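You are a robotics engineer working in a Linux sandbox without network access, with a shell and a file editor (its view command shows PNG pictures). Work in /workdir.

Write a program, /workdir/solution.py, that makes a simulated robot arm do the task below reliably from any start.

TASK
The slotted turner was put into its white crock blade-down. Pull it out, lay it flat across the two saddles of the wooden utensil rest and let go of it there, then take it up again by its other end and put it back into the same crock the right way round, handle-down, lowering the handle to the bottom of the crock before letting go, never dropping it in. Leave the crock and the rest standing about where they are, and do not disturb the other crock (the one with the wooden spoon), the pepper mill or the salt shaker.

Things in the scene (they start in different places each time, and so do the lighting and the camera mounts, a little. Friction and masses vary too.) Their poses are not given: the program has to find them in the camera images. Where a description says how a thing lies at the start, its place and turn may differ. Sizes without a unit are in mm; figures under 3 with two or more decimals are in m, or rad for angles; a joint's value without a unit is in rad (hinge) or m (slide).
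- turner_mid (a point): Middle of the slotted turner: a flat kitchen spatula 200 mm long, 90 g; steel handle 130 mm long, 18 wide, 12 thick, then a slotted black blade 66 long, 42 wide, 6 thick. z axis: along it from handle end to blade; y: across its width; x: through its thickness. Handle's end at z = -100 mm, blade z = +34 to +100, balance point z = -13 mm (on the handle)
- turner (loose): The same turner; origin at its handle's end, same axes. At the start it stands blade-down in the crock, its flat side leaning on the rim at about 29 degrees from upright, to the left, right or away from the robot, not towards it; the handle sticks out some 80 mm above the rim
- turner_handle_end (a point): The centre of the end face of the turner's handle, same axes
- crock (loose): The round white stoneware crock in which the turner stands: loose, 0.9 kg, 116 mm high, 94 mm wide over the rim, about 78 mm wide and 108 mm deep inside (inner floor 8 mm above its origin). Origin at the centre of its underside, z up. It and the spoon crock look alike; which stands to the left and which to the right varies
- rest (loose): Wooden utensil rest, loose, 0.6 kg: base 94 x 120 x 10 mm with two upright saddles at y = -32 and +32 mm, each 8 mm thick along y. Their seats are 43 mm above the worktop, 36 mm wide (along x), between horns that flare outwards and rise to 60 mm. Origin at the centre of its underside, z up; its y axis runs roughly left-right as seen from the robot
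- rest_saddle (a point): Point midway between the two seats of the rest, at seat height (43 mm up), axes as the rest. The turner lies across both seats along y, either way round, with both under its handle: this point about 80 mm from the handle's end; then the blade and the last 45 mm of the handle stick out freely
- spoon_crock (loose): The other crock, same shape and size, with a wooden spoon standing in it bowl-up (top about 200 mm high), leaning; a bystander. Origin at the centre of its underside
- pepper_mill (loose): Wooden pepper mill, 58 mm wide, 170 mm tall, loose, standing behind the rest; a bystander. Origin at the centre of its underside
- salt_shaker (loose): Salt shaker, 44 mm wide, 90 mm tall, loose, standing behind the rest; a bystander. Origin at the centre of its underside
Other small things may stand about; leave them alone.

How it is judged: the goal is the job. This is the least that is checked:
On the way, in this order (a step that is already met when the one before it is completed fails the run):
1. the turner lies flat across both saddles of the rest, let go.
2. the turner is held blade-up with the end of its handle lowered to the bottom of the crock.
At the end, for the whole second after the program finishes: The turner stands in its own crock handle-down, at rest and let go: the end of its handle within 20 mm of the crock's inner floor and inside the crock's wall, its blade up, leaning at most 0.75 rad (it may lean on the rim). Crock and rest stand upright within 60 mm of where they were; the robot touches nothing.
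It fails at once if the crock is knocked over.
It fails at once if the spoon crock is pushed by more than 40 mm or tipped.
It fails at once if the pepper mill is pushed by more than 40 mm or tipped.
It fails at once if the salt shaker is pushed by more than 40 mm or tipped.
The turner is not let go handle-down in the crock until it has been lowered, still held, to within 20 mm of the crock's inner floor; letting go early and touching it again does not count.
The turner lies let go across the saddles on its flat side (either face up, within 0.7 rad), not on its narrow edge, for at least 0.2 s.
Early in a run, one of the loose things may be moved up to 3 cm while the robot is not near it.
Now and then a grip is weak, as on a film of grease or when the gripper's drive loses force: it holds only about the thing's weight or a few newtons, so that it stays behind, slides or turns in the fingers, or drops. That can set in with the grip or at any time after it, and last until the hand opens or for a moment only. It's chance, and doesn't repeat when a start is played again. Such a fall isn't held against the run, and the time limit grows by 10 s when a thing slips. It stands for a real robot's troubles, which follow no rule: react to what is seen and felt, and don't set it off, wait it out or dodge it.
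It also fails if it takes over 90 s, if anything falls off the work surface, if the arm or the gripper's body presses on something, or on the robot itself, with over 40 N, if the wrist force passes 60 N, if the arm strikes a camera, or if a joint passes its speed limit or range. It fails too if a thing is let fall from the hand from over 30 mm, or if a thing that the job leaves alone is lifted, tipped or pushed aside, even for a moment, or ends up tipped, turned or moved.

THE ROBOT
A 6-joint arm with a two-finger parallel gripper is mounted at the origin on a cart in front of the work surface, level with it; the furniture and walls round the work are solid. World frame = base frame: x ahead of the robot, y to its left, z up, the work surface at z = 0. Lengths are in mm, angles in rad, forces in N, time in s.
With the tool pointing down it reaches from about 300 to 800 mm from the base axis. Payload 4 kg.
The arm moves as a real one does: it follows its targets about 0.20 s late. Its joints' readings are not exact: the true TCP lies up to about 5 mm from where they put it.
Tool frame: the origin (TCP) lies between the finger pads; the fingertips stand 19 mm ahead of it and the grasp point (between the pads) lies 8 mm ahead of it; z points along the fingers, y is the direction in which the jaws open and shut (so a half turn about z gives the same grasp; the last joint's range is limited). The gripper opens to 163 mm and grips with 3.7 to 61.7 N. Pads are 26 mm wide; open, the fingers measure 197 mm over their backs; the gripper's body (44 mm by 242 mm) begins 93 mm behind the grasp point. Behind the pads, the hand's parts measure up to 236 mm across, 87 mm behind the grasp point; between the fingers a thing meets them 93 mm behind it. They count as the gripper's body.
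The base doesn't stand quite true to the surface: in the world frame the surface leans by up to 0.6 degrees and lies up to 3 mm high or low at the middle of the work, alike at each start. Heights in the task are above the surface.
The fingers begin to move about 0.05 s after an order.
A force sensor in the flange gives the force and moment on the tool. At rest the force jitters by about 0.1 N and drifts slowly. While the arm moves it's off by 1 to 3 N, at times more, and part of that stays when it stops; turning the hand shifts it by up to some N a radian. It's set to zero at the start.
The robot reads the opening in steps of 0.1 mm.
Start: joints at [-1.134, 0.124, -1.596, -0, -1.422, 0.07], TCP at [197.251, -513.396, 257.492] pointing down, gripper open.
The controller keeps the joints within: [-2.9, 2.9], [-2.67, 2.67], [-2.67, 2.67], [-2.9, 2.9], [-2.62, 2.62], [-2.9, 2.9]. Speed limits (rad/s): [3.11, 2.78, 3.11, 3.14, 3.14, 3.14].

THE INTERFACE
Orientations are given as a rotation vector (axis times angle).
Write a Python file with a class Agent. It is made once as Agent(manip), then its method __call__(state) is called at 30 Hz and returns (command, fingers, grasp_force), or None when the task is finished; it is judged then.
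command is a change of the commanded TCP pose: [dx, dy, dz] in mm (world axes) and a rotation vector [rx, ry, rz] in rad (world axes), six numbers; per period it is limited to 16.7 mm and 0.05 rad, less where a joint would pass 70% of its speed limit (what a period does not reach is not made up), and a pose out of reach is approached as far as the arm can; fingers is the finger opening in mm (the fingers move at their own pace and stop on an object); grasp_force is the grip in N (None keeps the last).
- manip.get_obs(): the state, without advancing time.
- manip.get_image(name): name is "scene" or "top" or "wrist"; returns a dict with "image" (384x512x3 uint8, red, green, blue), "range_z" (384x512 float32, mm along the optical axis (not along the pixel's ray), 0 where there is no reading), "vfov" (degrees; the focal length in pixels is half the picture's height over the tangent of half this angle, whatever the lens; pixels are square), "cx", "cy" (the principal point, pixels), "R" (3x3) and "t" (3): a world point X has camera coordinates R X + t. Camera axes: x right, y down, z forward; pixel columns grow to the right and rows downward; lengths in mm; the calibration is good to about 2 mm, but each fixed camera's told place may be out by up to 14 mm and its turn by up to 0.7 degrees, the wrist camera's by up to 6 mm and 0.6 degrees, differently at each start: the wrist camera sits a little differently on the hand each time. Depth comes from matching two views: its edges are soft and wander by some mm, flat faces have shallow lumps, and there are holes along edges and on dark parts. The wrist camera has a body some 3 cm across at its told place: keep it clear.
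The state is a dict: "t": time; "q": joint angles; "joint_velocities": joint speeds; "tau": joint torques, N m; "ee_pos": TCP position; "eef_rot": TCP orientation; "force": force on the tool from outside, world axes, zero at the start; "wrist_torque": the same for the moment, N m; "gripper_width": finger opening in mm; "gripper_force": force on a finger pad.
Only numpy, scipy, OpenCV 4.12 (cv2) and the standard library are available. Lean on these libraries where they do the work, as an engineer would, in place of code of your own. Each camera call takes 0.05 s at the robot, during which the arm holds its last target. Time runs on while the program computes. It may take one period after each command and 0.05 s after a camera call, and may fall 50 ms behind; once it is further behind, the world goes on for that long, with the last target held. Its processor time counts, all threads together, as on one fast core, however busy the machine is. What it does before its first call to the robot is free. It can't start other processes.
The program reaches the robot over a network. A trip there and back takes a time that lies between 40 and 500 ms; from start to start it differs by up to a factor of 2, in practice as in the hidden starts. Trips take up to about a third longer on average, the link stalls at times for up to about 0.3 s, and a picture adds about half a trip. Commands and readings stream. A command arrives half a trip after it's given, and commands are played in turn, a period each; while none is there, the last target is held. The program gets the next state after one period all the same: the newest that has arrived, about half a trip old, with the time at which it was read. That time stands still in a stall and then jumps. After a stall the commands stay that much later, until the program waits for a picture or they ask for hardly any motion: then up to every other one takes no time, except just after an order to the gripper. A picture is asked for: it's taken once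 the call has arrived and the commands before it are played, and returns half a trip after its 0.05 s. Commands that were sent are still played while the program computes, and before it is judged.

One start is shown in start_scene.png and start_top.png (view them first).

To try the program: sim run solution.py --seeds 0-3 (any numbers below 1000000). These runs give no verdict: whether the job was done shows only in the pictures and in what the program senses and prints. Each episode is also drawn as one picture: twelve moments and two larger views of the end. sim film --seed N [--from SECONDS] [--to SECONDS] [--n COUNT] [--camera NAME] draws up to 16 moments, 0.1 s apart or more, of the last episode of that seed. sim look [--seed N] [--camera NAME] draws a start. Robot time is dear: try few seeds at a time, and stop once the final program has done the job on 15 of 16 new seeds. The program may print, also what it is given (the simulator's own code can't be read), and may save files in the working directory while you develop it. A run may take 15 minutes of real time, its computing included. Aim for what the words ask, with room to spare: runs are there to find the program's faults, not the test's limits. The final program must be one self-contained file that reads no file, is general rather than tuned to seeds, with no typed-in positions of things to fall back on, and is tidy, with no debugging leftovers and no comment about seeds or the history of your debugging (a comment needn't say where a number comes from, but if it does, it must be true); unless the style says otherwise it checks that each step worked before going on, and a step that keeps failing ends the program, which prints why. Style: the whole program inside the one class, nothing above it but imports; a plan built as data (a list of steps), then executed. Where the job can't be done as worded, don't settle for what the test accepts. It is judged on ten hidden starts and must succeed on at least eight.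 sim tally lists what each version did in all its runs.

View /workdir/start_scene.png

View /workdir/start_top.png

```bash
cd /workdir; ls -la; sim --help; sim run --help; sim film --help; sim look --help; nproc; python3 -V
```

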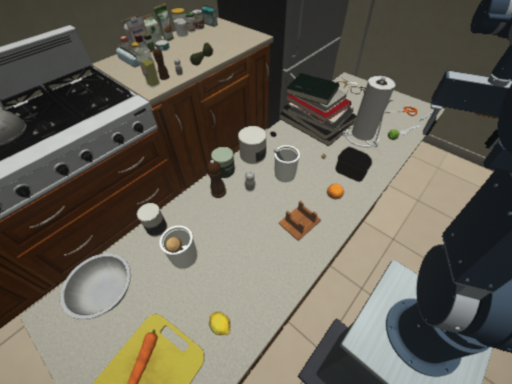

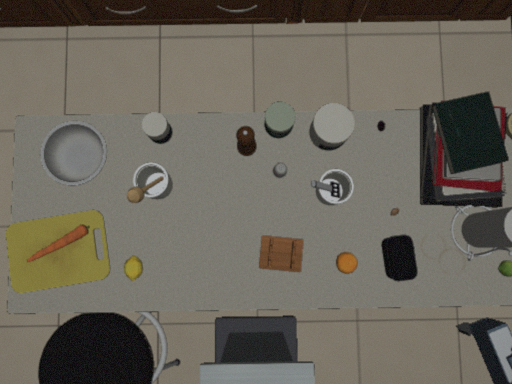

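```text
total 556
drwxr-xr-x  3 agent agent   4096 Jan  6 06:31 .
drwxr-xr-x 23 root  root    4096 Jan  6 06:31 ..
drwxr-xr-x  2 agent agent   4096 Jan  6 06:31 pics
-rw-r--r--  1 agent agent 242963 Jan  1  1970 start_scene.png
-rw-r--r--  1 agent agent 310234 Jan  1  1970 start_top.png
usage: sim [-h] {run,look,film,tally} ...

positional arguments:
  {run,look,film,tally}

options:
  -h, --help            show this help message and exit
usage: sim run [-h] [--seeds SEEDS] [--film] program

positional arguments:
  program

options:
  -h, --help     show this help message and exit
  --seeds SEEDS
  --film
usage: sim film [-h] [--seed SEED] [--from START] [--to STOP] [--n N]
                [--camera CAMERA]

options:
  -h, --help       show this help message and exit
  --seed SEED
  --from START
  --to STOP
  --n N
  --camera CAMERA
usage: sim look [-h] [--seed SEED] [--camera CAMERA]

options:
  -h, --help       show this help message and exit
  --seed SEED
  --camera CAMERA
4
Python 3.13.15
```

```bash
cd /workdir; mkdir -p data; cat > probe.py <<'E'
import numpy as np, pickle, os, time
class Agent:
    def __init__(s, manip):
        s.m=manip; s.n=0
    def __call__(s, st):
        if s.n==0:
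            d={k:s.m.get_image(k) for k in ('top','scene','wrist')}
            d['st']=st
            i=len(os.listdir('/workdir/data'))
            pickle.dump(d,open(f'/workdir/data/s{i}.pkl','wb'))
            print(i,st, s.m.get_obs()['t'])
            for k in ('top','scene','wrist'): print(k,{a:b for a,b in d[k].items() if a not in('image','range_z')})
        s.n+=1
        if s.n>2: return None
        return np.zeros(6),163,None
E
sim run probe.py --seeds 0-5; ls data pics; python3 -c "import matplotlib; print(1)"
```

```text
seed 0: ran (2.01 s)
  peaks (forces smoothed over 0.04 s; joint_speed as a share of its limit): {'wrist_N': 0.03, 'joint_speed': 0.0}
  printed:
    1 {'t': 0.0, 'q': array([-1.13371079e+00,  1.24337341e-01, -1.59702929e+00,  5.04281466e-05,
           -1.42179920e+00,  7.02771626e-02]), 'joint_velocities': array([ 0.00086855, -0.00050737, -0.00173856, -0.00055389, -0.00129688,
            0.00016493]), 'tau': array([ 1.41308979e-01, -3.72666284e+01,  2.34848580e+01, -8.44792213e-01,
           -1.24573588e-02,  9.60991907e-03]), 'ee_pos': array([ 197.06127222, -512.96679419,  256.68114578]), 'eef_rot': array([-2.58862599e+00,  1.77857656e+00,  2.08969272e-03]), 'force': array([0., 0., 0.]), 'wrist_torque': array([-5.65019256e-05, -7.95000144e-04,  4.80903855e-04]), 'gripper_force': 0.0, 'gripper_width': 163.32} 0.5583
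    top {'vfov': 42.04164727158307, 'cx': 254.21848019654496, 'cy': 189.77251873394928, 'R': array([[-3.02980229e-03, -9.99995365e-01,  3.00358240e-04],
           [-9.93871954e-01,  2.97806053e-03, -1.10497374e-01],
           [ 1.10495968e-01, -6.33302829e-04, -9.93876371e-01]]), 't': array([   6.21934343,  634.52717037, 1373.69655873])}
    scene {'vfov': 70.41453168457917, 'cx': 255.04782896191554, 'cy': 189.85336207918033, 'R': array([[-0.78884125, -0.61445033, -0.0134262 ],
           [-0.46630805,  0.61259861, -0.63818472],
           [ 0.40035769, -0.49716569, -0.76976619]]), 't': array([444.79210881, 369.81588856, 718.6665402 ])}
    wrist {'vfov': 64.9249959261072, 'cx': 257.4679477238142, 'cy': 185.97021662972531, 'R': array([[-9.33308610e-01, -3.59073989e-01,  9.53567818e-04],
           [-3.47865023e-01,  9.04826164e-01,  2.45518918e-01],
           [-8.90222704e-02,  2.28813207e-01, -9.69391330e-01]]), 't': array([ 23.96094841, 500.88141249, 551.65644601])}
seed 1: ran (1.98 s)
  peaks (forces smoothed over 0.04 s; joint_speed as a share of its limit): {'wrist_N': 0.03, 'joint_speed': 0.0}
  printed:
    2 {'t': 0.0, 'q': array([-1.13370018e+00,  1.24347063e-01, -1.59704408e+00,  3.98690136e-05,
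           -1.42179620e+00,  7.03052214e-02]), 'joint_velocities': array([-3.32306260e-04,  3.39156934e-04, -1.48244022e-03,  9.65670199e-05,
            2.04473408e-03,  1.68014346e-03]), 'tau': array([ 1.46502460e-01, -3.72980333e+01,  2.34967113e+01, -8.41235566e-01,
            1.40074640e-02,  2.23325269e-02]), 'ee_pos': array([ 197.06142761, -512.96137021,  256.66893386]), 'eef_rot': array([-2.58861030e+00,  1.77859602e+00,  2.12715747e-03]), 'force': array([0., 0., 0.]), 'wrist_torque': array([0.0092145 , 0.00614265, 0.00347213]), 'gripper_force': 0.0, 'gripper_width': 163.32} 0.525
    top {'vfov': 42.04164727158307, 'cx': 254.21848019654496, 'cy': 189.77251873394928, 'R': array([[-1.89545557e-02, -9.99819492e-01, -1.30692684e-03],
           [-9.96052507e-01,  1.89964847e-02, -8.67094956e-02],
           [ 8.67186709e-02, -3.41772212e-04, -9.96232782e-01]]), 't': array([   8.2853941 ,  590.41008816, 1378.60351103])}
    scene {'vfov': 70.41453168457917, 'cx': 255.04782896191554, 'cy': 189.85336207918033, 'R': array([[-0.74398658, -0.66818484, -0.00360232],
           [-0.51015019,  0.57148908, -0.64276513],
           [ 0.4315446 , -0.47637091, -0.76605483]]), 't': array([476.53807707, 395.27913422, 697.47958193])}
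    wrist {'vfov': 64.9249959261072, 'cx': 257.4679477238142, 'cy': 185.97021662972531, 'R': array([[-9.33308465e-01, -3.59074347e-01,  9.60031815e-04],
           [-3.47855739e-01,  9.04805648e-01,  2.45607663e-01],
           [-8.90600535e-02,  2.28893759e-01, -9.69368843e-01]]), 't': array([ 23.95780933, 500.85578247, 551.64796114])}
seed 2: ran (2.28 s)
  peaks (forces smoothed over 0.04 s; joint_speed as a share of its limit): {'wrist_N': 0.03, 'joint_speed': 0.0}
  printed:
    3 {'t': 0.0, 'q': array([-1.13368590e+00,  1.24347426e-01, -1.59703726e+00,  4.94389189e-05,
           -1.42180774e+00,  7.03137319e-02]), 'joint_velocities': array([-0.00054886, -0.00074505,  0.00110475,  0.00079539,  0.0012033 ,
           -0.00111195]), 'tau': array([ 1.41395014e-01, -3.73191441e+01,  2.34839221e+01, -8.45269649e-01,
           -1.02842418e-02, -1.72212517e-02]), 'ee_pos': array([ 197.07106112, -512.95626631,  256.67166335]), 'eef_rot': array([-2.58860533e+00,  1.77858434e+00,  2.12650995e-03]), 'force': array([0., 0., 0.]), 'wrist_torque': array([-0.00014145,  0.00133867,  0.00100948]), 'gripper_force': 0.0, 'gripper_width': 163.32} 0.7417
    top {'vfov': 42.04164727158307, 'cx': 254.21848019654496, 'cy': 189.77251873394928, 'R': array([[-0.03058376, -0.99949026, -0.00915678],
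           [-0.99334793,  0.03141075, -0.11078471],
           [ 0.11101586,  0.00570766, -0.99380224]]), 't': array([  13.68662626,  621.57895134, 1402.15463306])}
    scene {'vfov': 70.41453168457917, 'cx': 255.04782896191554, 'cy': 189.85336207918033, 'R': array([[-7.57041376e-01, -6.53366916e-01,  1.66092390e-04],
           [-5.03507719e-01,  5.83240895e-01, -6.37424533e-01],
           [ 4.16375230e-01, -4.82640375e-01, -7.70512775e-01]]), 't': array([440.76186645, 383.06861369, 716.13894179])}
    wrist {'vfov': 64.9249959261072, 'cx': 257.4679477238142, 'cy': 185.97021662972531, 'R': array([[-9.33308568e-01, -3.59074129e-01,  9.41151939e-04],
           [-3.47883866e-01,  9.04865804e-01,  2.45346067e-01],
           [-8.89490415e-02,  2.28656175e-01, -9.69435105e-01]]), 't': array([ 23.96099692, 500.9360736 , 551.666651  ])}
seed 3: ran (2.01 s)
  peaks (forces smoothed over 0.04 s; joint_speed as a share of its limit): {'wrist_N': 0.03, 'joint_speed': 0.0}
  printed:
    0 {'t': 0.0, 'q': array([-1.13369619e+00,  1.24345518e-01, -1.59704785e+00,  4.82333911e-05,
           -1.42178192e+00,  7.02996320e-02]), 'joint_velocities': array([-0.00083484,  0.00090069,  0.0001905 ,  0.00114106, -0.00019198,
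           -0.00070415]), 'tau': array([ 1.21350291e-01, -3.73546123e+01,  2.34785266e+01, -8.18400950e-01,
            1.01715130e-03, -3.40425641e-03]), 'ee_pos': array([ 197.06721298, -512.96226437,  256.66742856]), 'eef_rot': array([-2.58861688e+00,  1.77858467e+00,  2.10425976e-03]), 'force': array([0., 0., 0.]), 'wrist_torque': array([-0.00725407,  0.00113619,  0.00552996]), 'gripper_force': 0.0, 'gripper_width': 163.32} 0.55
    top {'vfov': 42.04164727158307, 'cx': 254.21848019654496, 'cy': 189.77251873394928, 'R': array([[-1.21467742e-02, -9.99926182e-01, -2.92885231e-04],
           [-9.95497983e-01,  1.21205165e-02, -9.40045685e-02],
           [ 9.40011792e-02, -8.50285613e-04, -9.95571723e-01]]), 't': array([  -7.55410183,  611.33346025, 1404.34627921])}
    scene {'vfov': 70.41453168457917, 'cx': 255.04782896191554, 'cy': 189.85336207918033, 'R': array([[-0.73781659, -0.67472446,  0.01932858],
           [-0.52726313,  0.55821494, -0.64061663],
           [ 0.42145021, -0.48284882, -0.76761757]]), 't': array([447.87309792, 403.26435312, 717.80434797])}
    wrist {'vfov': 64.9249959261072, 'cx': 257.4679477238142, 'cy': 185.97021662972531, 'R': array([[-9.33308451e-01, -3.59074393e-01,  9.56784095e-04],
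           [-3.47860685e-01,  9.04816031e-01,  2.45562403e-01],
           [-8.90408845e-02,  2.28852639e-01, -9.69380313e-01]]), 't': array([ 23.95869248, 500.86943545, 551.65222195])}
seed 4: ran (1.95 s)
  peaks (forces smoothed over 0.04 s; joint_speed as a share of its limit): {'wrist_N': 0.03, 'joint_speed': 0.0}
  printed:
    4 {'t': 0.0, 'q': array([-1.13369768e+00,  1.24347510e-01, -1.59704026e+00,  5.67393010e-05,
           -1.42179399e+00,  7.02989088e-02]), 'joint_velocities': array([-0.00018961,  0.00044425, -0.00049348, -0.0006063 , -0.00065042,
            0.00057801]), 'tau': array([ 1.37218353e-01, -3.73377261e+01,  2.34784194e+01, -8.35772285e-01,
           -3.17023544e-02, -1.30753635e-02]), 'ee_pos': array([ 197.06848508, -512.96048787,  256.66971318]), 'eef_rot': array([-2.58860639e+00,  1.77858135e+00,  2.10629482e-03]), 'force': array([0., 0., 0.]), 'wrist_torque': array([ 0.00128682, -0.00240677,  0.01126251]), 'gripper_force': 0.0, 'gripper_width': 163.32} 0.4833
    top {'vfov': 42.04164727158307, 'cx': 254.21848019654496, 'cy': 189.77251873394928, 'R': array([[-0.03749785, -0.9992949 ,  0.00190205],
           [-0.99279789,  0.03703719, -0.11393239],
           [ 0.11378161, -0.00616057, -0.99348669]]), 't': array([  10.59450966,  630.44423127, 1354.63706468])}
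    scene {'vfov': 70.41453168457917, 'cx': 255.04782896191554, 'cy': 189.85336207918033, 'R': array([[-0.7605677 , -0.64911414,  0.01369671],
           [-0.50673687,  0.58029124, -0.6375577 ],
           [ 0.40589964, -0.49184642, -0.77028085]]), 't': array([456.58219736, 395.4372272 , 743.70478671])}
    wrist {'vfov': 64.9249959261072, 'cx': 257.4679477238142, 'cy': 185.97021662972531, 'R': array([[-0.93330843, -0.35907441,  0.00097001],
           [-0.34784077,  0.90477376,  0.24574629],
           [-0.08911884,  0.22901967, -0.9693337 ]]), 't': array([ 23.95512578, 500.81359501, 551.6370208 ])}
seed 5: ran (2.26 s)
  peaks (forces smoothed over 0.04 s; joint_speed as a share of its limit): {'wrist_N': 0.03, 'joint_speed': 0.0}
  printed:
    5 {'t': 0.0, 'q': array([-1.13369539e+00,  1.24336262e-01, -1.59704301e+00,  3.20563350e-05,
           -1.42179197e+00,  7.02855797e-02]), 'joint_velocities': array([ 0.00047205,  0.00186575, -0.00084616, -0.00138108,  0.00068628,
            0.00013763]), 'tau': array([ 1.39587278e-01, -3.73816201e+01,  2.34544315e+01, -8.24733872e-01,
           -3.81302095e-02,  1.11800708e-02]), 'ee_pos': array([ 197.06259282, -512.96356706,  256.67580766]), 'eef_rot': array([-2.58864528e+00,  1.77857129e+00,  2.11151796e-03]), 'force': array([0., 0., 0.]), 'wrist_torque': array([-0.01083894, -0.00381217, -0.00092471]), 'gripper_force': 0.0, 'gripper_width': 163.32} 0.7583
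    top {'vfov': 42.04164727158307, 'cx': 254.21848019654496, 'cy': 189.77251873394928, 'R': array([[-2.55845480e-02, -9.99672397e-01,  7.27339107e-04],
           [-9.92248031e-01,  2.53060127e-02, -1.21669432e-01],
           [ 1.21611167e-01, -3.83455821e-03, -9.92570411e-01]]), 't': array([   4.08121137,  621.56619941, 1386.19215525])}
    scene {'vfov': 70.41453168457917, 'cx': 255.04782896191554, 'cy': 189.85336207918033, 'R': array([[-0.74519474, -0.66684611,  0.00103126],
           [-0.49495209,  0.55206698, -0.67100259],
           [ 0.44688615, -0.50053802, -0.74145428]]), 't': array([472.82516631, 412.6384379 , 698.53353783])}
    wrist {'vfov': 64.9249959261072, 'cx': 257.4679477238142, 'cy': 185.97021662972531, 'R': array([[-9.33308506e-01, -3.59074293e-01,  9.41113651e-04],
           [-3.47884031e-01,  9.04865735e-01,  2.45346087e-01],
           [-8.89490543e-02,  2.28656192e-01, -9.69435099e-01]]), 't': array([ 23.96158953, 500.93583877, 551.6678001 ])}
seed 0 drawn, picture: /workdir/pics/film_6_0.png
seed 1 drawn, picture: /workdir/pics/film_6_1.png
seed 2 drawn, picture: /workdir/pics/film_6_2.png
seed 3 drawn, picture: /workdir/pics/film_6_3.png
seed 4 drawn, picture: /workdir/pics/film_6_4.png
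seed 5 drawn, picture: /workdir/pics/film_6_5.png
6 run
data:
s0.pkl
s1.pkl
s2.pkl
s3.pkl
s4.pkl
s5.pkl

pics:
film_6_0.png
film_6_1.png
film_6_2.png
film_6_3.png
film_6_4.png
film_6_5.png
Traceback (most recent call last):
  File "<string>", line 1, in <module>
    import matplotlib; print(1)
    ^^^^^^^^^^^^^^^^^
ModuleNotFoundError: No module named 'matplotlib'
```

```bash
cd /workdir; cat > viz.py <<'E'
import numpy as np, pickle, cv2
def cloud(d):
    z=d['range_z']; h,w=z.shape; f=h/2/np.tan(np.radians(d['vfov'])/2)
    u,v=np.meshgrid(np.arange(w),np.arange(h))
    P=np.stack([(u-d['cx'])/f*z,(v-d['cy'])/f*z,z],-1)
    return (P-d['t'])@d['R'], z>0
def hm(d,lo=-10,hi=220):
    P,ok=cloud(d)
    c=cv2.applyColorMap(np.clip((P[...,2]-lo)/(hi-lo)*255,0,255).astype(np.uint8),cv2.COLORMAP_TURBO); c[~ok]=0
    return c
def pair(d,lo=-10,hi=220): return np.hstack([d['image'][...,::-1],hm(d,lo,hi)])
E
python3 -c "
from viz import *
D=[pickle.load(open(f'data/s{i}.pkl','rb')) for i in range(6)]
cv2.imwrite('a.png',np.vstack([np.hstack([cv2.resize(x[90:330,70:440],None,fx=2,fy=2,interpolation=cv2.INTER_NEAREST) for x in (d['top']['image'][...,::-1],hm(d['top']))]) for d in D[:3]]))
cv2.imwrite('b.png',np.vstack([np.hstack([cv2.resize(x[90:330,70:440],None,fx=2,fy=2,interpolation=cv2.INTER_NEAREST) for x in (d['top']['image'][...,::-1],hm(d['top']))]) for d in D[3:]]))
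cv2.imwrite('c.png',np.vstack([pair(D[1]['scene']),pair(D[1]['wrist']),pair(D[2]['scene'])]))
from scipy.spatial.transform import Rotation as Ro
for d in D:
  R=Ro.from_rotvec(d['st']['eef_rot']).as_matrix(); w=d['wrist']
  print(R.T@(-w['R'].T@w['t']-d['st']['ee_pos']), (R.T@w['R'].T).round(3).tolist())
  for k in ('top','scene'): print(k,-d[k]['R'].T@d[k]['t'])
print(R)
"
```

View /workdir/a.png

View /workdir/b.png

View /workdir/c.png

View /workdir/pics/film_6_0.png

```text
[  71.22691325  -24.64441697 -155.19019784] [[0.0, -0.97, -0.244], [1.0, 0.0, 0.001], [-0.001, -0.244, 0.97]]
top [ 476.47926238  -13.76912606 1455.59337031]
scene [240.55583453 423.67372967 800.68033169]
[  71.22060464  -24.65217862 -155.20482405] [[0.0, -0.97, -0.244], [1.0, 0.0, 0.001], [-0.001, -0.244, 0.97]]
top [ 478.86967166    5.1996202  1435.39626833]
scene [235.59481285 404.05030609 795.1879286 ]
[  71.23283643  -24.64908024 -155.15989387] [[0.0, -0.97, -0.244], [1.0, 0.0, 0.001], [-0.001, -0.244, 0.97]]
top [ 468.68583035   -2.46064933 1424.61499999]
scene [255.19611273 424.77679704 790.09589089]
[  71.20439945  -24.63475051 -155.3237484 ] [[0.0, -0.97, -0.244], [1.0, 0.0, 0.001], [-0.001, -0.244, 0.97]]
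top [ 462.20135211  -13.84762939 1462.45119056]
scene [228.37045738 410.19550755 795.89832858]
[  71.24740294  -24.64576257 -155.06911068] [[0.0, -0.97, -0.244], [1.0, 0.0, 0.001], [-0.001, -0.244, 0.97]]
top [ 472.1681964    -4.41750709 1417.62175115]
scene [245.77479017 432.69374067 818.72192634]
[  71.20467704  -24.64201803 -155.31955277] [[0.0, -0.97, -0.244], [1.0, 0.0, 0.001], [-0.001, -0.244, 0.97]]
top [ 448.27580833   -6.33405328 1451.51595487]
scene [244.41812205 437.14016808 794.32454128]
[[ 3.58639502e-01 -9.33475923e-01 -6.39520892e-04]
 [-9.33474810e-01 -3.58640064e-01  1.44359721e-03]
 [-1.57692105e-03  7.92456575e-05 -9.99998754e-01]]
```

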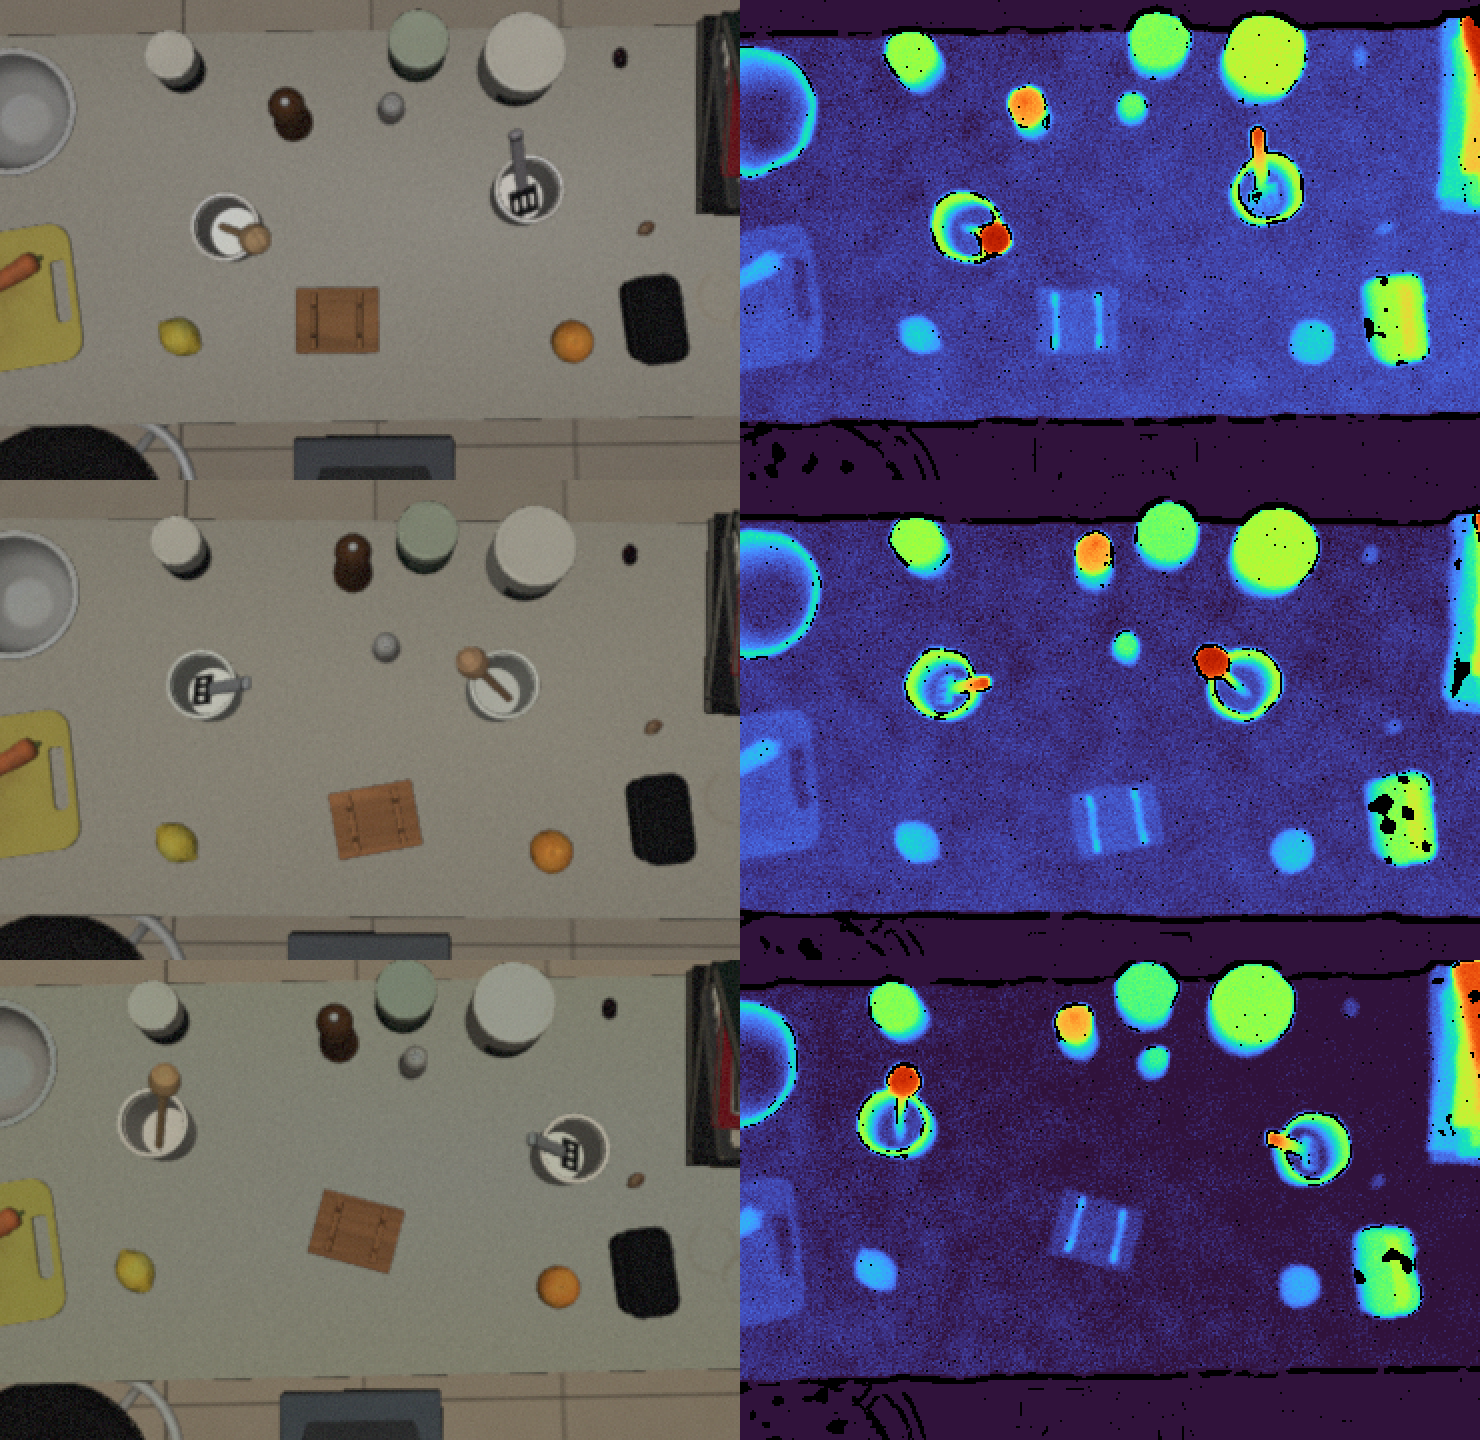

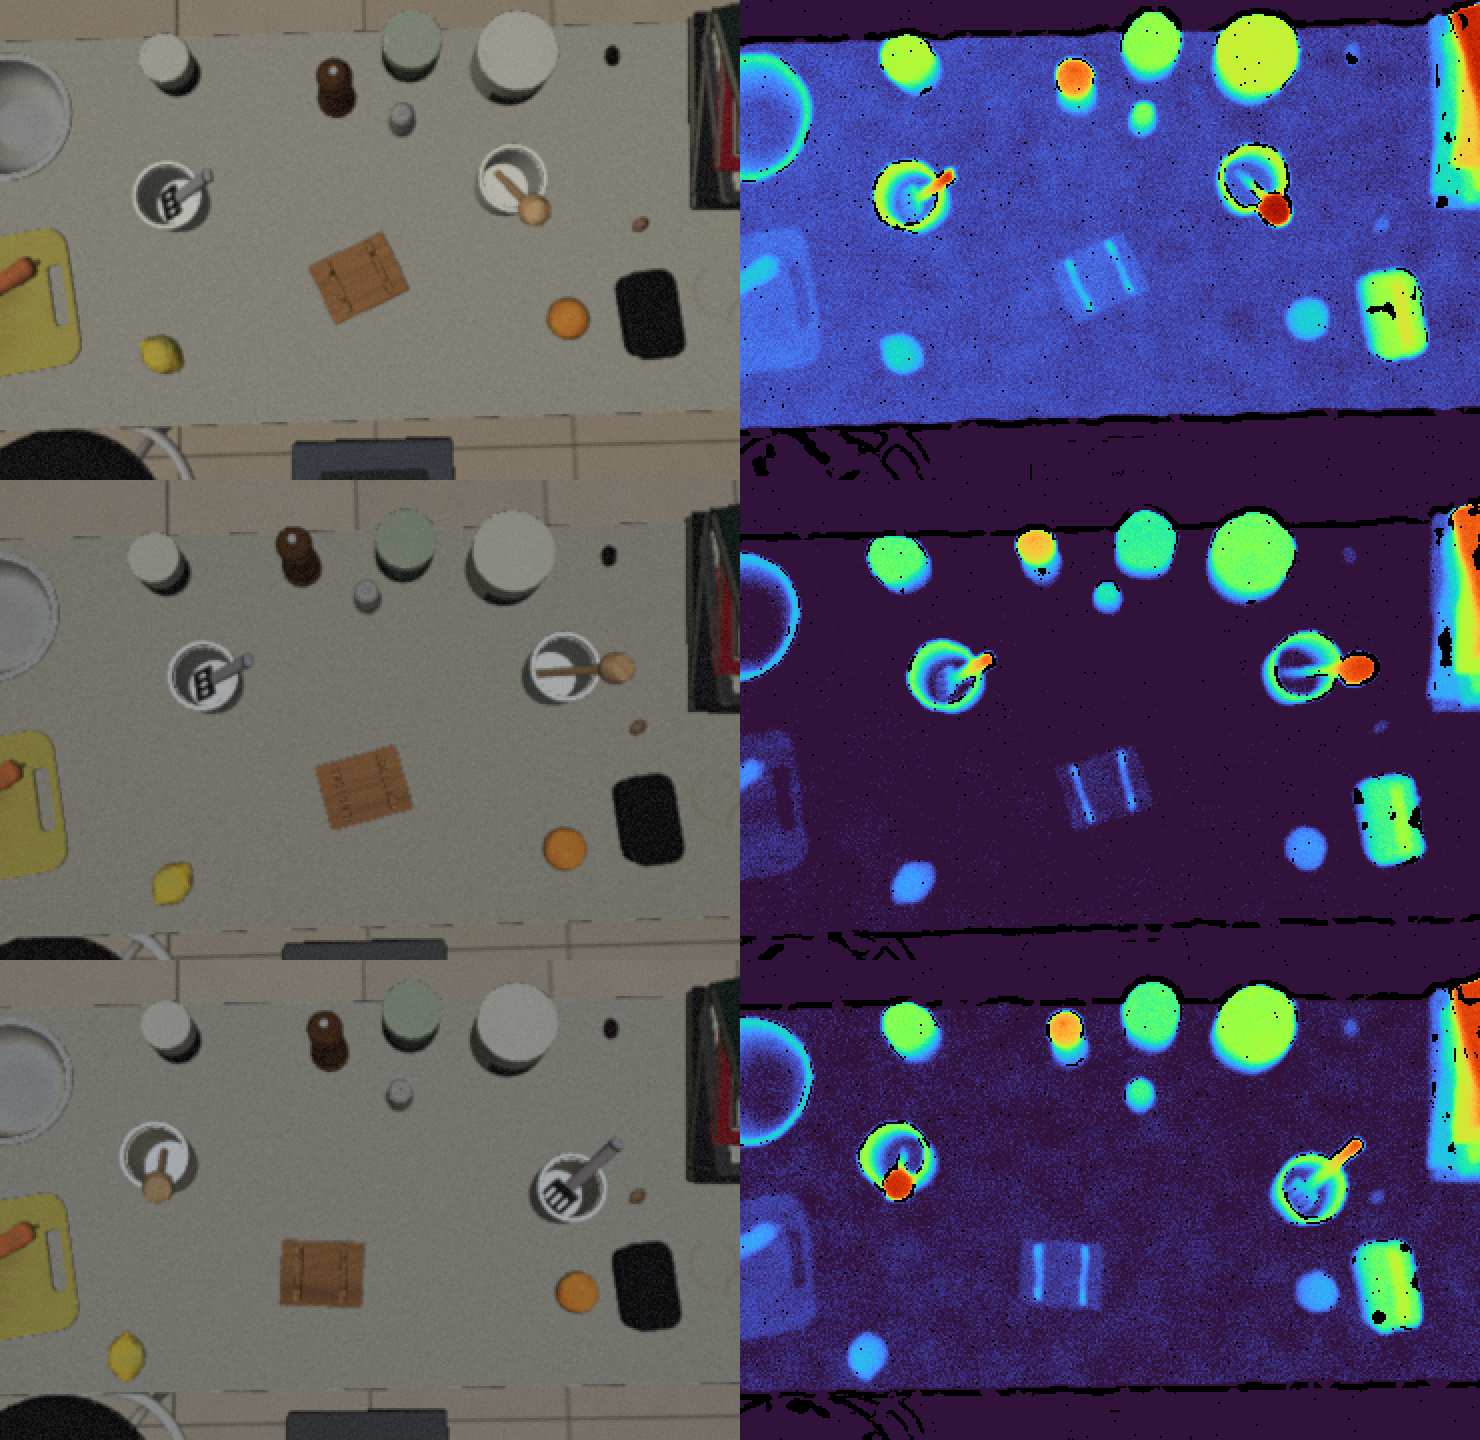

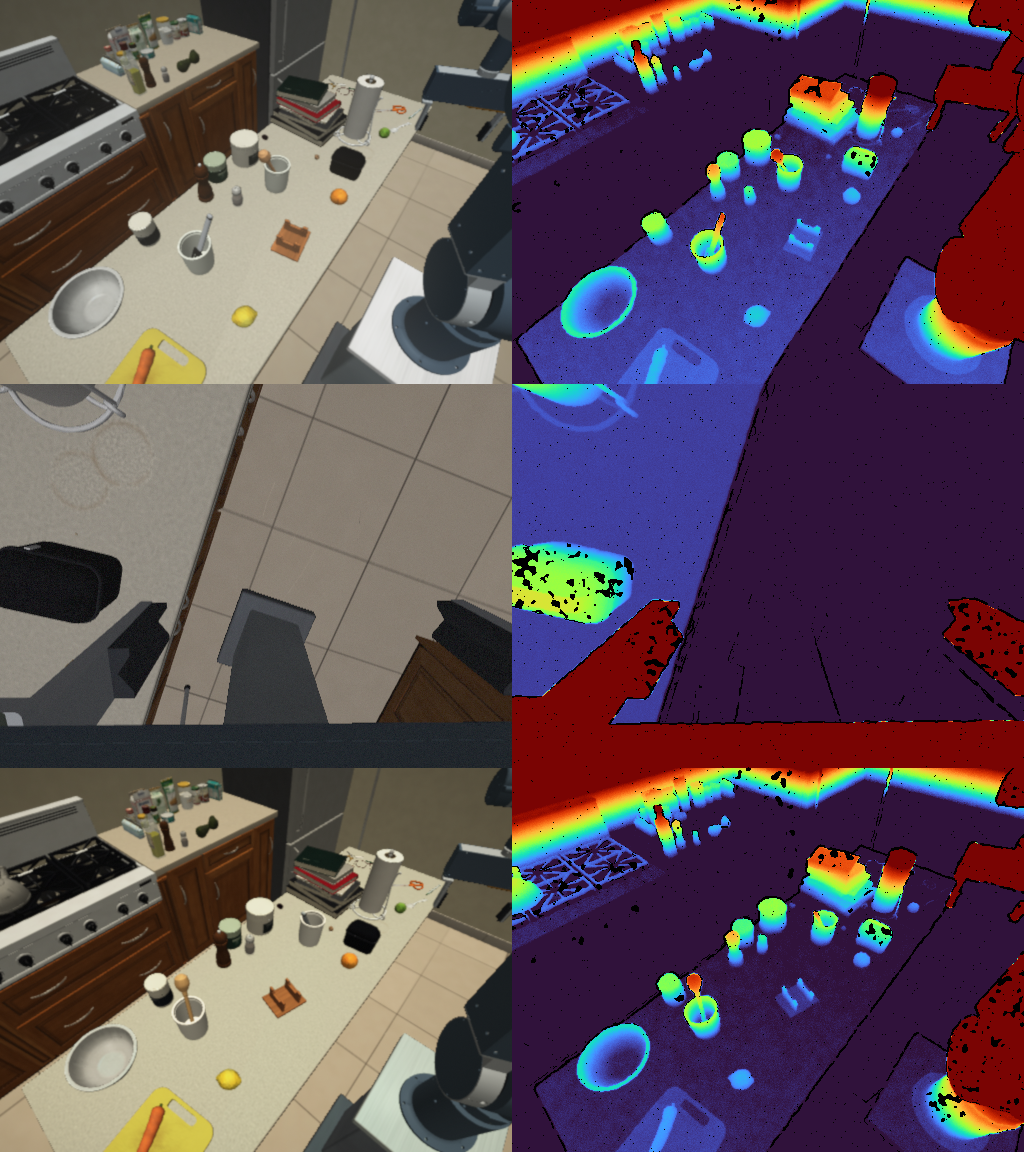

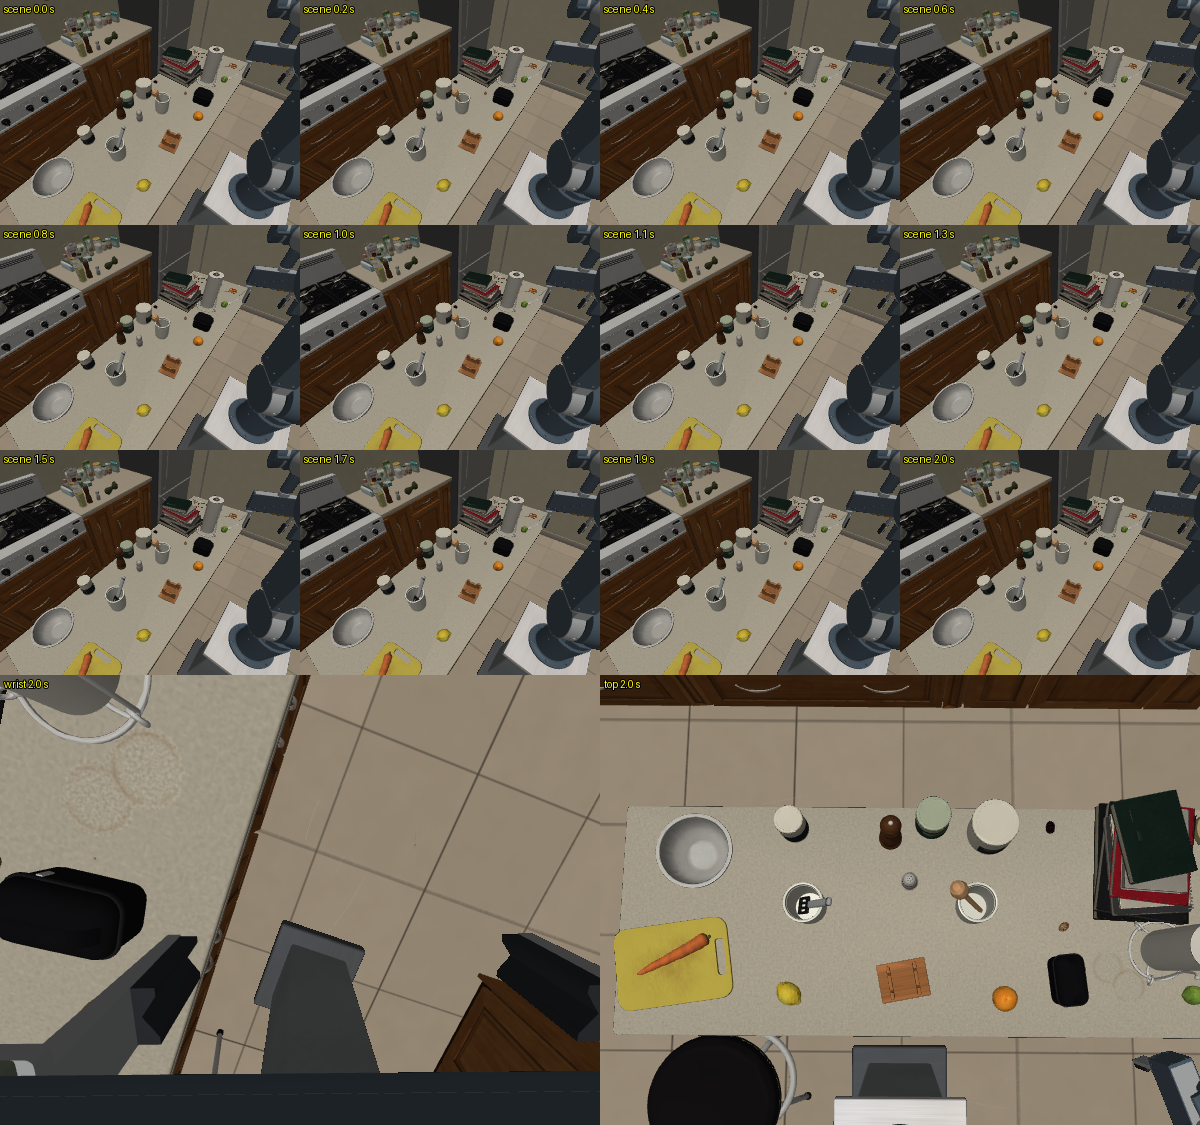

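```bash
cd /workdir; cat > top.py <<'E'
from viz import *
def level(P,ok):
    m=ok&(abs(P[...,2])<35)&(P[...,0]>300)&(P[...,0]<800)&(abs(P[...,1])<450)
    p=P[m][::7]; A=np.c_[p[:,:2],np.ones(len(p))]; k=abs(p[:,2]-np.median(p[:,2]))<10
    for tol in (8,5,4,4):
        c=np.linalg.lstsq(A[k],p[k,2],rcond=None)[0]; k=abs(A@c-p[:,2])<tol
    return c
def find(d):
    P,ok=cloud(d); c=level(P,ok); H=P[...,2]-(P[...,0]*c[0]+P[...,1]*c[1]+c[2])
    x0,y0,r=200,-600,3.
    m=ok&(P[...,0]>x0)&(P[...,0]<900)&(abs(P[...,1])<598)&(H>-20)
    ij=((P[m][:,:2]-[x0,y0])/r).astype(int)
    G=np.full((234,400),-20,np.float32); np.maximum.at(G,(ij[:,0],ij[:,1]),H[m])
    rr=np.hypot(*np.mgrid[-24:25,-24:25])*r
    def mean(M,k): return cv2.filter2D(M.astype(np.float32),-1,(k/k.sum()).astype(np.float32))
    s=mean((G>80)&(G<130),(rr>38)&(rr<47))-mean(G>80,rr<28)-mean(G>60,(rr>56)&(rr<68))
    out=[]
    for i in range(3):
        a=np.unravel_index(s.argmax(),s.shape); xy=(np.array(a)+.5)*r+[x0,y0]
        mm=ok&(np.hypot(*(P[...,:2]-xy).transpose(2,0,1))<110)&(H>135)&(H<230)
        col=d['image'][mm].mean(0) if mm.any() else None
        out.append((xy,s[a],mm.sum(),col,P[mm].mean(0))); cv2.circle(s,a[::-1],25,-9,-1)
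    hsv=cv2.cvtColor(d['image'],cv2.COLOR_RGB2HSV)
    w=((hsv[...,0]<19)&(hsv[...,1]>90)&(H>-5)&(H<70)&ok).astype(np.uint8)
    w=cv2.morphologyEx(w,cv2.MORPH_CLOSE,np.ones((3,3)))
    n,L,stt,_=cv2.connectedComponentsWithStats(w); rs=[]
    for i in range(1,n):
        if stt[i,4]>400: rs.append((cv2.minAreaRect(P[(L==i)&ok][:,:2].astype(np.float32)),np.median(hsv[L==i],0)))
    return c,out,rs
if __name__=='__main__':
  np.set_printoptions(precision=3,suppress=True)
  for i in range(6):
    d=pickle.load(open(f'data/s{i}.pkl','rb'))
    c,o,rs=find(d['top']); print(i,c); [print('  ',x) for x in o+rs]
E
python3 top.py
cat > probe2.py <<'E'
import numpy as np, pickle, os, sys
sys.path.insert(0,'/workdir')
from top import *
from scipy.spatial.transform import Rotation as Ro
class Agent:
    def __init__(s, manip):
        s.m=manip; s.g=None; s.log=[]; s.im=[]; s.f=163
    def __call__(s, st):
        s.st=st
        if s.g is None:
            s.p=st['ee_pos'].copy(); s.R=Ro.from_rotvec(st['eef_rot']); s.g=s.run()
        c=next(s.g,None)
        s.log.append((st,s.p.copy(),s.R.as_rotvec(),s.f))
        if c is None:
            pickle.dump((s.log,s.im),open(f'/workdir/data/p{int(s.key)}.pkl','wb')); return None
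        return c,s.f,20
    def move(s,p,R,w=12):
        p0,R0=s.p,s.R; rv=(R*R0.inv()).as_rotvec()
        n=int(max(np.linalg.norm(p-p0)/11,np.linalg.norm(rv)/.04,8)*1.57)+1
        for i in range(1,n+1):
            u=(1-np.cos(np.pi*i/n))/2
            pn=p0+(p-p0)*u; Rn=Ro.from_rotvec(rv*u)*R0
            c=np.r_[pn-s.p,(Rn*s.R.inv()).as_rotvec()]; s.p,s.R=pn,Rn
            yield c
        for i in range(w): yield np.zeros(6)
    def shot(s,n='wrist'):
        d=s.m.get_image(n); d['st']=s.m.get_obs(); s.im.append(d)
    def run(s):
        s.shot('top'); c,o,rs=find(s.im[0]); s.key=o[0][0][0]*1000+o[0][0][1]; print(s.key)
        k=min(o[:2],key=lambda a:a[3][0]/a[3][2]); xy=k[0]
        rest=np.array(min(rs,key=lambda r:abs(sorted(r[0][1])[1]-120))[0][0])
        def down(yaw,tilt=0,roll=0): return Ro.from_euler('z',yaw)*Ro.from_euler('x',np.pi)*Ro.from_euler('y',tilt)*Ro.from_euler('x',roll)
        s.shot()
        yield from s.move(np.r_[300,-380,340.],down(-.8),0)
        yield from s.move(np.r_[xy-[20,0],280],down(0)); s.shot()
        s.f=0
        for i in range(45): yield np.zeros(6)
        s.shot(); s.f=60
        yield from s.move(np.r_[xy-[20,0],240],down(1.2)); s.shot()
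        yield from s.move(np.r_[rest,300],down(1.2,.6),0)
        yield from s.move(np.r_[rest,300],down(-1.,.7,.3),0)
        yield from s.move(np.r_[rest,150],down(-1.57,.7)); s.shot()
        yield from s.move(np.r_[rest,150],down(0,0)); s.shot(); s.shot('scene'); s.shot('top')
        yield from s.move(np.r_[rest+[150,0],450],down(0,.6,-.3))
E
sim run probe2.py --seeds 0-1; ls data
```

```text
0 [-0.011 -0.006  9.569]
   (array([ 615.5, -229.5]), np.float32(0.47399476), np.int64(79), array([88.241, 85.544, 87.304]), array([ 670.613, -210.98 ,  160.93 ]))
   (array([570.5, 175.5]), np.float32(0.38490692), np.int64(177), array([120.949,  98.966,  73.056]), array([549.386, 130.182, 190.456]))
   (array([762.5, -79.5]), np.float32(0.11026479), np.int64(0), None, array([nan, nan, nan]))
   (((484.0981750488281, 542.0665283203125), (31.895784378051758, 193.6772003173828), 31.264562606811523), array([ 11. , 168. , 130.5]))
   (((439.8065185546875, 34.032196044921875), (115.7398681640625, 91.55382537841797), 89.3571548461914), array([ 14., 136., 109.]))
1 [-0.008  0.002  5.088]
   (array([ 621.5, -175.5]), np.float32(0.4730746), np.int64(192), array([119.562,  95.25 ,  70.995]), array([ 640.452, -126.036,  189.175]))
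   (array([621.5, 226.5]), np.float32(0.47172454), np.int64(60), array([97.25 , 98.383, 98.033]), array([616.651, 172.949, 160.051]))
   (array([699.5,  16.5]), np.float32(0.09732672), np.int64(214), array([59.182, 43.079, 31.935]), array([788.958,  24.343, 151.625]))
   (((496.47100830078125, 556.7044067382812), (31.229995727539062, 193.75735473632812), 31.267210006713867), array([ 11., 169., 131.]))
   (((439.56402587890625, -3.3311691284179688), (93.26324462890625, 118.762451171875), 10.309304237365723), array([ 13., 142., 115.]))
2 [-0.01  0.01 -1.83]
   (array([ 594.5, -277.5]), np.float32(0.4919789), np.int64(65), array([90.677, 92.031, 87.754]), array([ 600.988, -220.456,  150.48 ]))
   (array([639.5, 283.5]), np.float32(0.4163226), np.int64(193), array([118.689,  95.995,  64.503]), array([680.881, 254.406, 177.968]))
   (array([696.5, -97.5]), np.float32(0.10100319), np.int64(0), None, array([nan, nan, nan]))
   (((492.0233459472656, 17.489761352539062), (117.84829711914062, 91.92233276367188), 73.8922119140625), array([ 13., 143., 107.]))
   (((477.4014892578125, 574.0603637695312), (31.79010581970215, 192.1534423828125), 28.67080307006836), array([ 11., 173., 134.]))
3 [-0.003  0.006  8.784]
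   (array([627.5, 268.5]), np.float32(0.48088273), np.int64(57), array([95.93 , 95.754, 94.333]), array([639.799, 210.66 , 166.234]))
   (array([ 636.5, -202.5]), np.float32(0.41585684), np.int64(192), array([137.87 , 111.911,  79.266]), array([ 586.409, -216.878,  192.35 ]))
   (array([711.5, -88.5]), np.float32(0.10274167), np.int64(0), None, array([nan, nan, nan]))
   (((511.62335205078125, 13.466819763183594), (92.50516510009766, 118.60458374023438), 24.12289810180664), array([ 14., 141., 118.]))
   (((498.81768798828125, 558.1636962890625), (31.815046310424805, 191.9387664794922), 29.876359939575195), array([ 11., 169., 136.]))
4 [-0.011  0.004 -8.782]
   (array([639.5, 208.5]), np.float32(0.51778096), np.int64(62), array([89.016, 88.065, 91.597]), array([646.187, 151.695, 146.347]))
   (array([ 633.5, -274.5]), np.float32(0.47468033), np.int64(210), array([113.095,  91.781,  66.814]), array([ 617.856, -321.206,  169.676]))
   (array([708.5,  -1.5]), np.float32(0.09345075), np.int64(39), array([45.385, 31.462, 21.821]), array([791.207,  65.882, 128.916]))
   (((482.95965576171875, 0.220306396484375), (92.00399780273438, 117.97605895996094), 13.234362602233887), array([ 14., 137., 105.]))
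   (((483.29400634765625, 563.1402587890625), (31.484769821166992, 190.85693359375), 29.673995971679688), array([ 11., 169., 127.]))
5 [-0.007  0.002 -3.032]
   (array([ 567.5, -286.5]), np.float32(0.48656353), np.int64(81), array([87.617, 84.247, 86.716]), array([ 610.069, -323.816,  151.436]))
   (array([627.5, 280.5]), np.float32(0.4113832), np.int64(175), array([114.303,  97.069,  72.937]), array([580.409, 258.891, 179.568]))
   (array([594.5, 352.5]), np.float32(0.09379275), np.int64(175), array([114.303,  97.069,  72.937]), array([580.409, 258.891, 179.568]))
   (((490.5498962402344, 552.6991577148438), (33.966880798339844, 189.4014892578125), 31.117326736450195), array([ 11., 167., 127.]))
   (((463.5320739746094, 60.907901763916016), (118.11784362792969, 91.8153305053711), 86.68408966064453), array([ 14., 136.,  97.]))
seed 0: ran (21.37 s, 0.06 s of it while the program computed)
  peaks (forces smoothed over 0.04 s; joint_speed as a share of its limit): {'wrist_N': 0.97, 'joint_speed': 0.69}
  printed:
    621324.5
seed 1: ran (19.62 s)
  peaks (forces smoothed over 0.04 s; joint_speed as a share of its limit): {'wrist_N': 0.92, 'joint_speed': 0.69}
  printed:
    /workdir/top.py:22: RuntimeWarning: Mean of empty slice.
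      out.append((xy,s[a],mm.sum(),col,P[mm].mean(0))); cv2.circle(s,a[::-1],25,-9,-1)
    numpy/_core/_methods.py:136: RuntimeWarning: invalid value encountered in divide
      ret = um.true_divide(
    594222.5
seed 0 drawn, picture: /workdir/pics/film_8_0.png
seed 1 drawn, picture: /workdir/pics/film_8_1.png
2 run
p594222.pkl
p621324.pkl
s0.pkl
s1.pkl
s2.pkl
s3.pkl
s4.pkl
s5.pkl
/workdir/top.py:22: RuntimeWarning: Mean of empty slice.
  out.append((xy,s[a],mm.sum(),col,P[mm].mean(0))); cv2.circle(s,a[::-1],25,-9,-1)
numpy/_core/_methods.py:136: RuntimeWarning: invalid value encountered in divide
  ret = um.true_divide(
```

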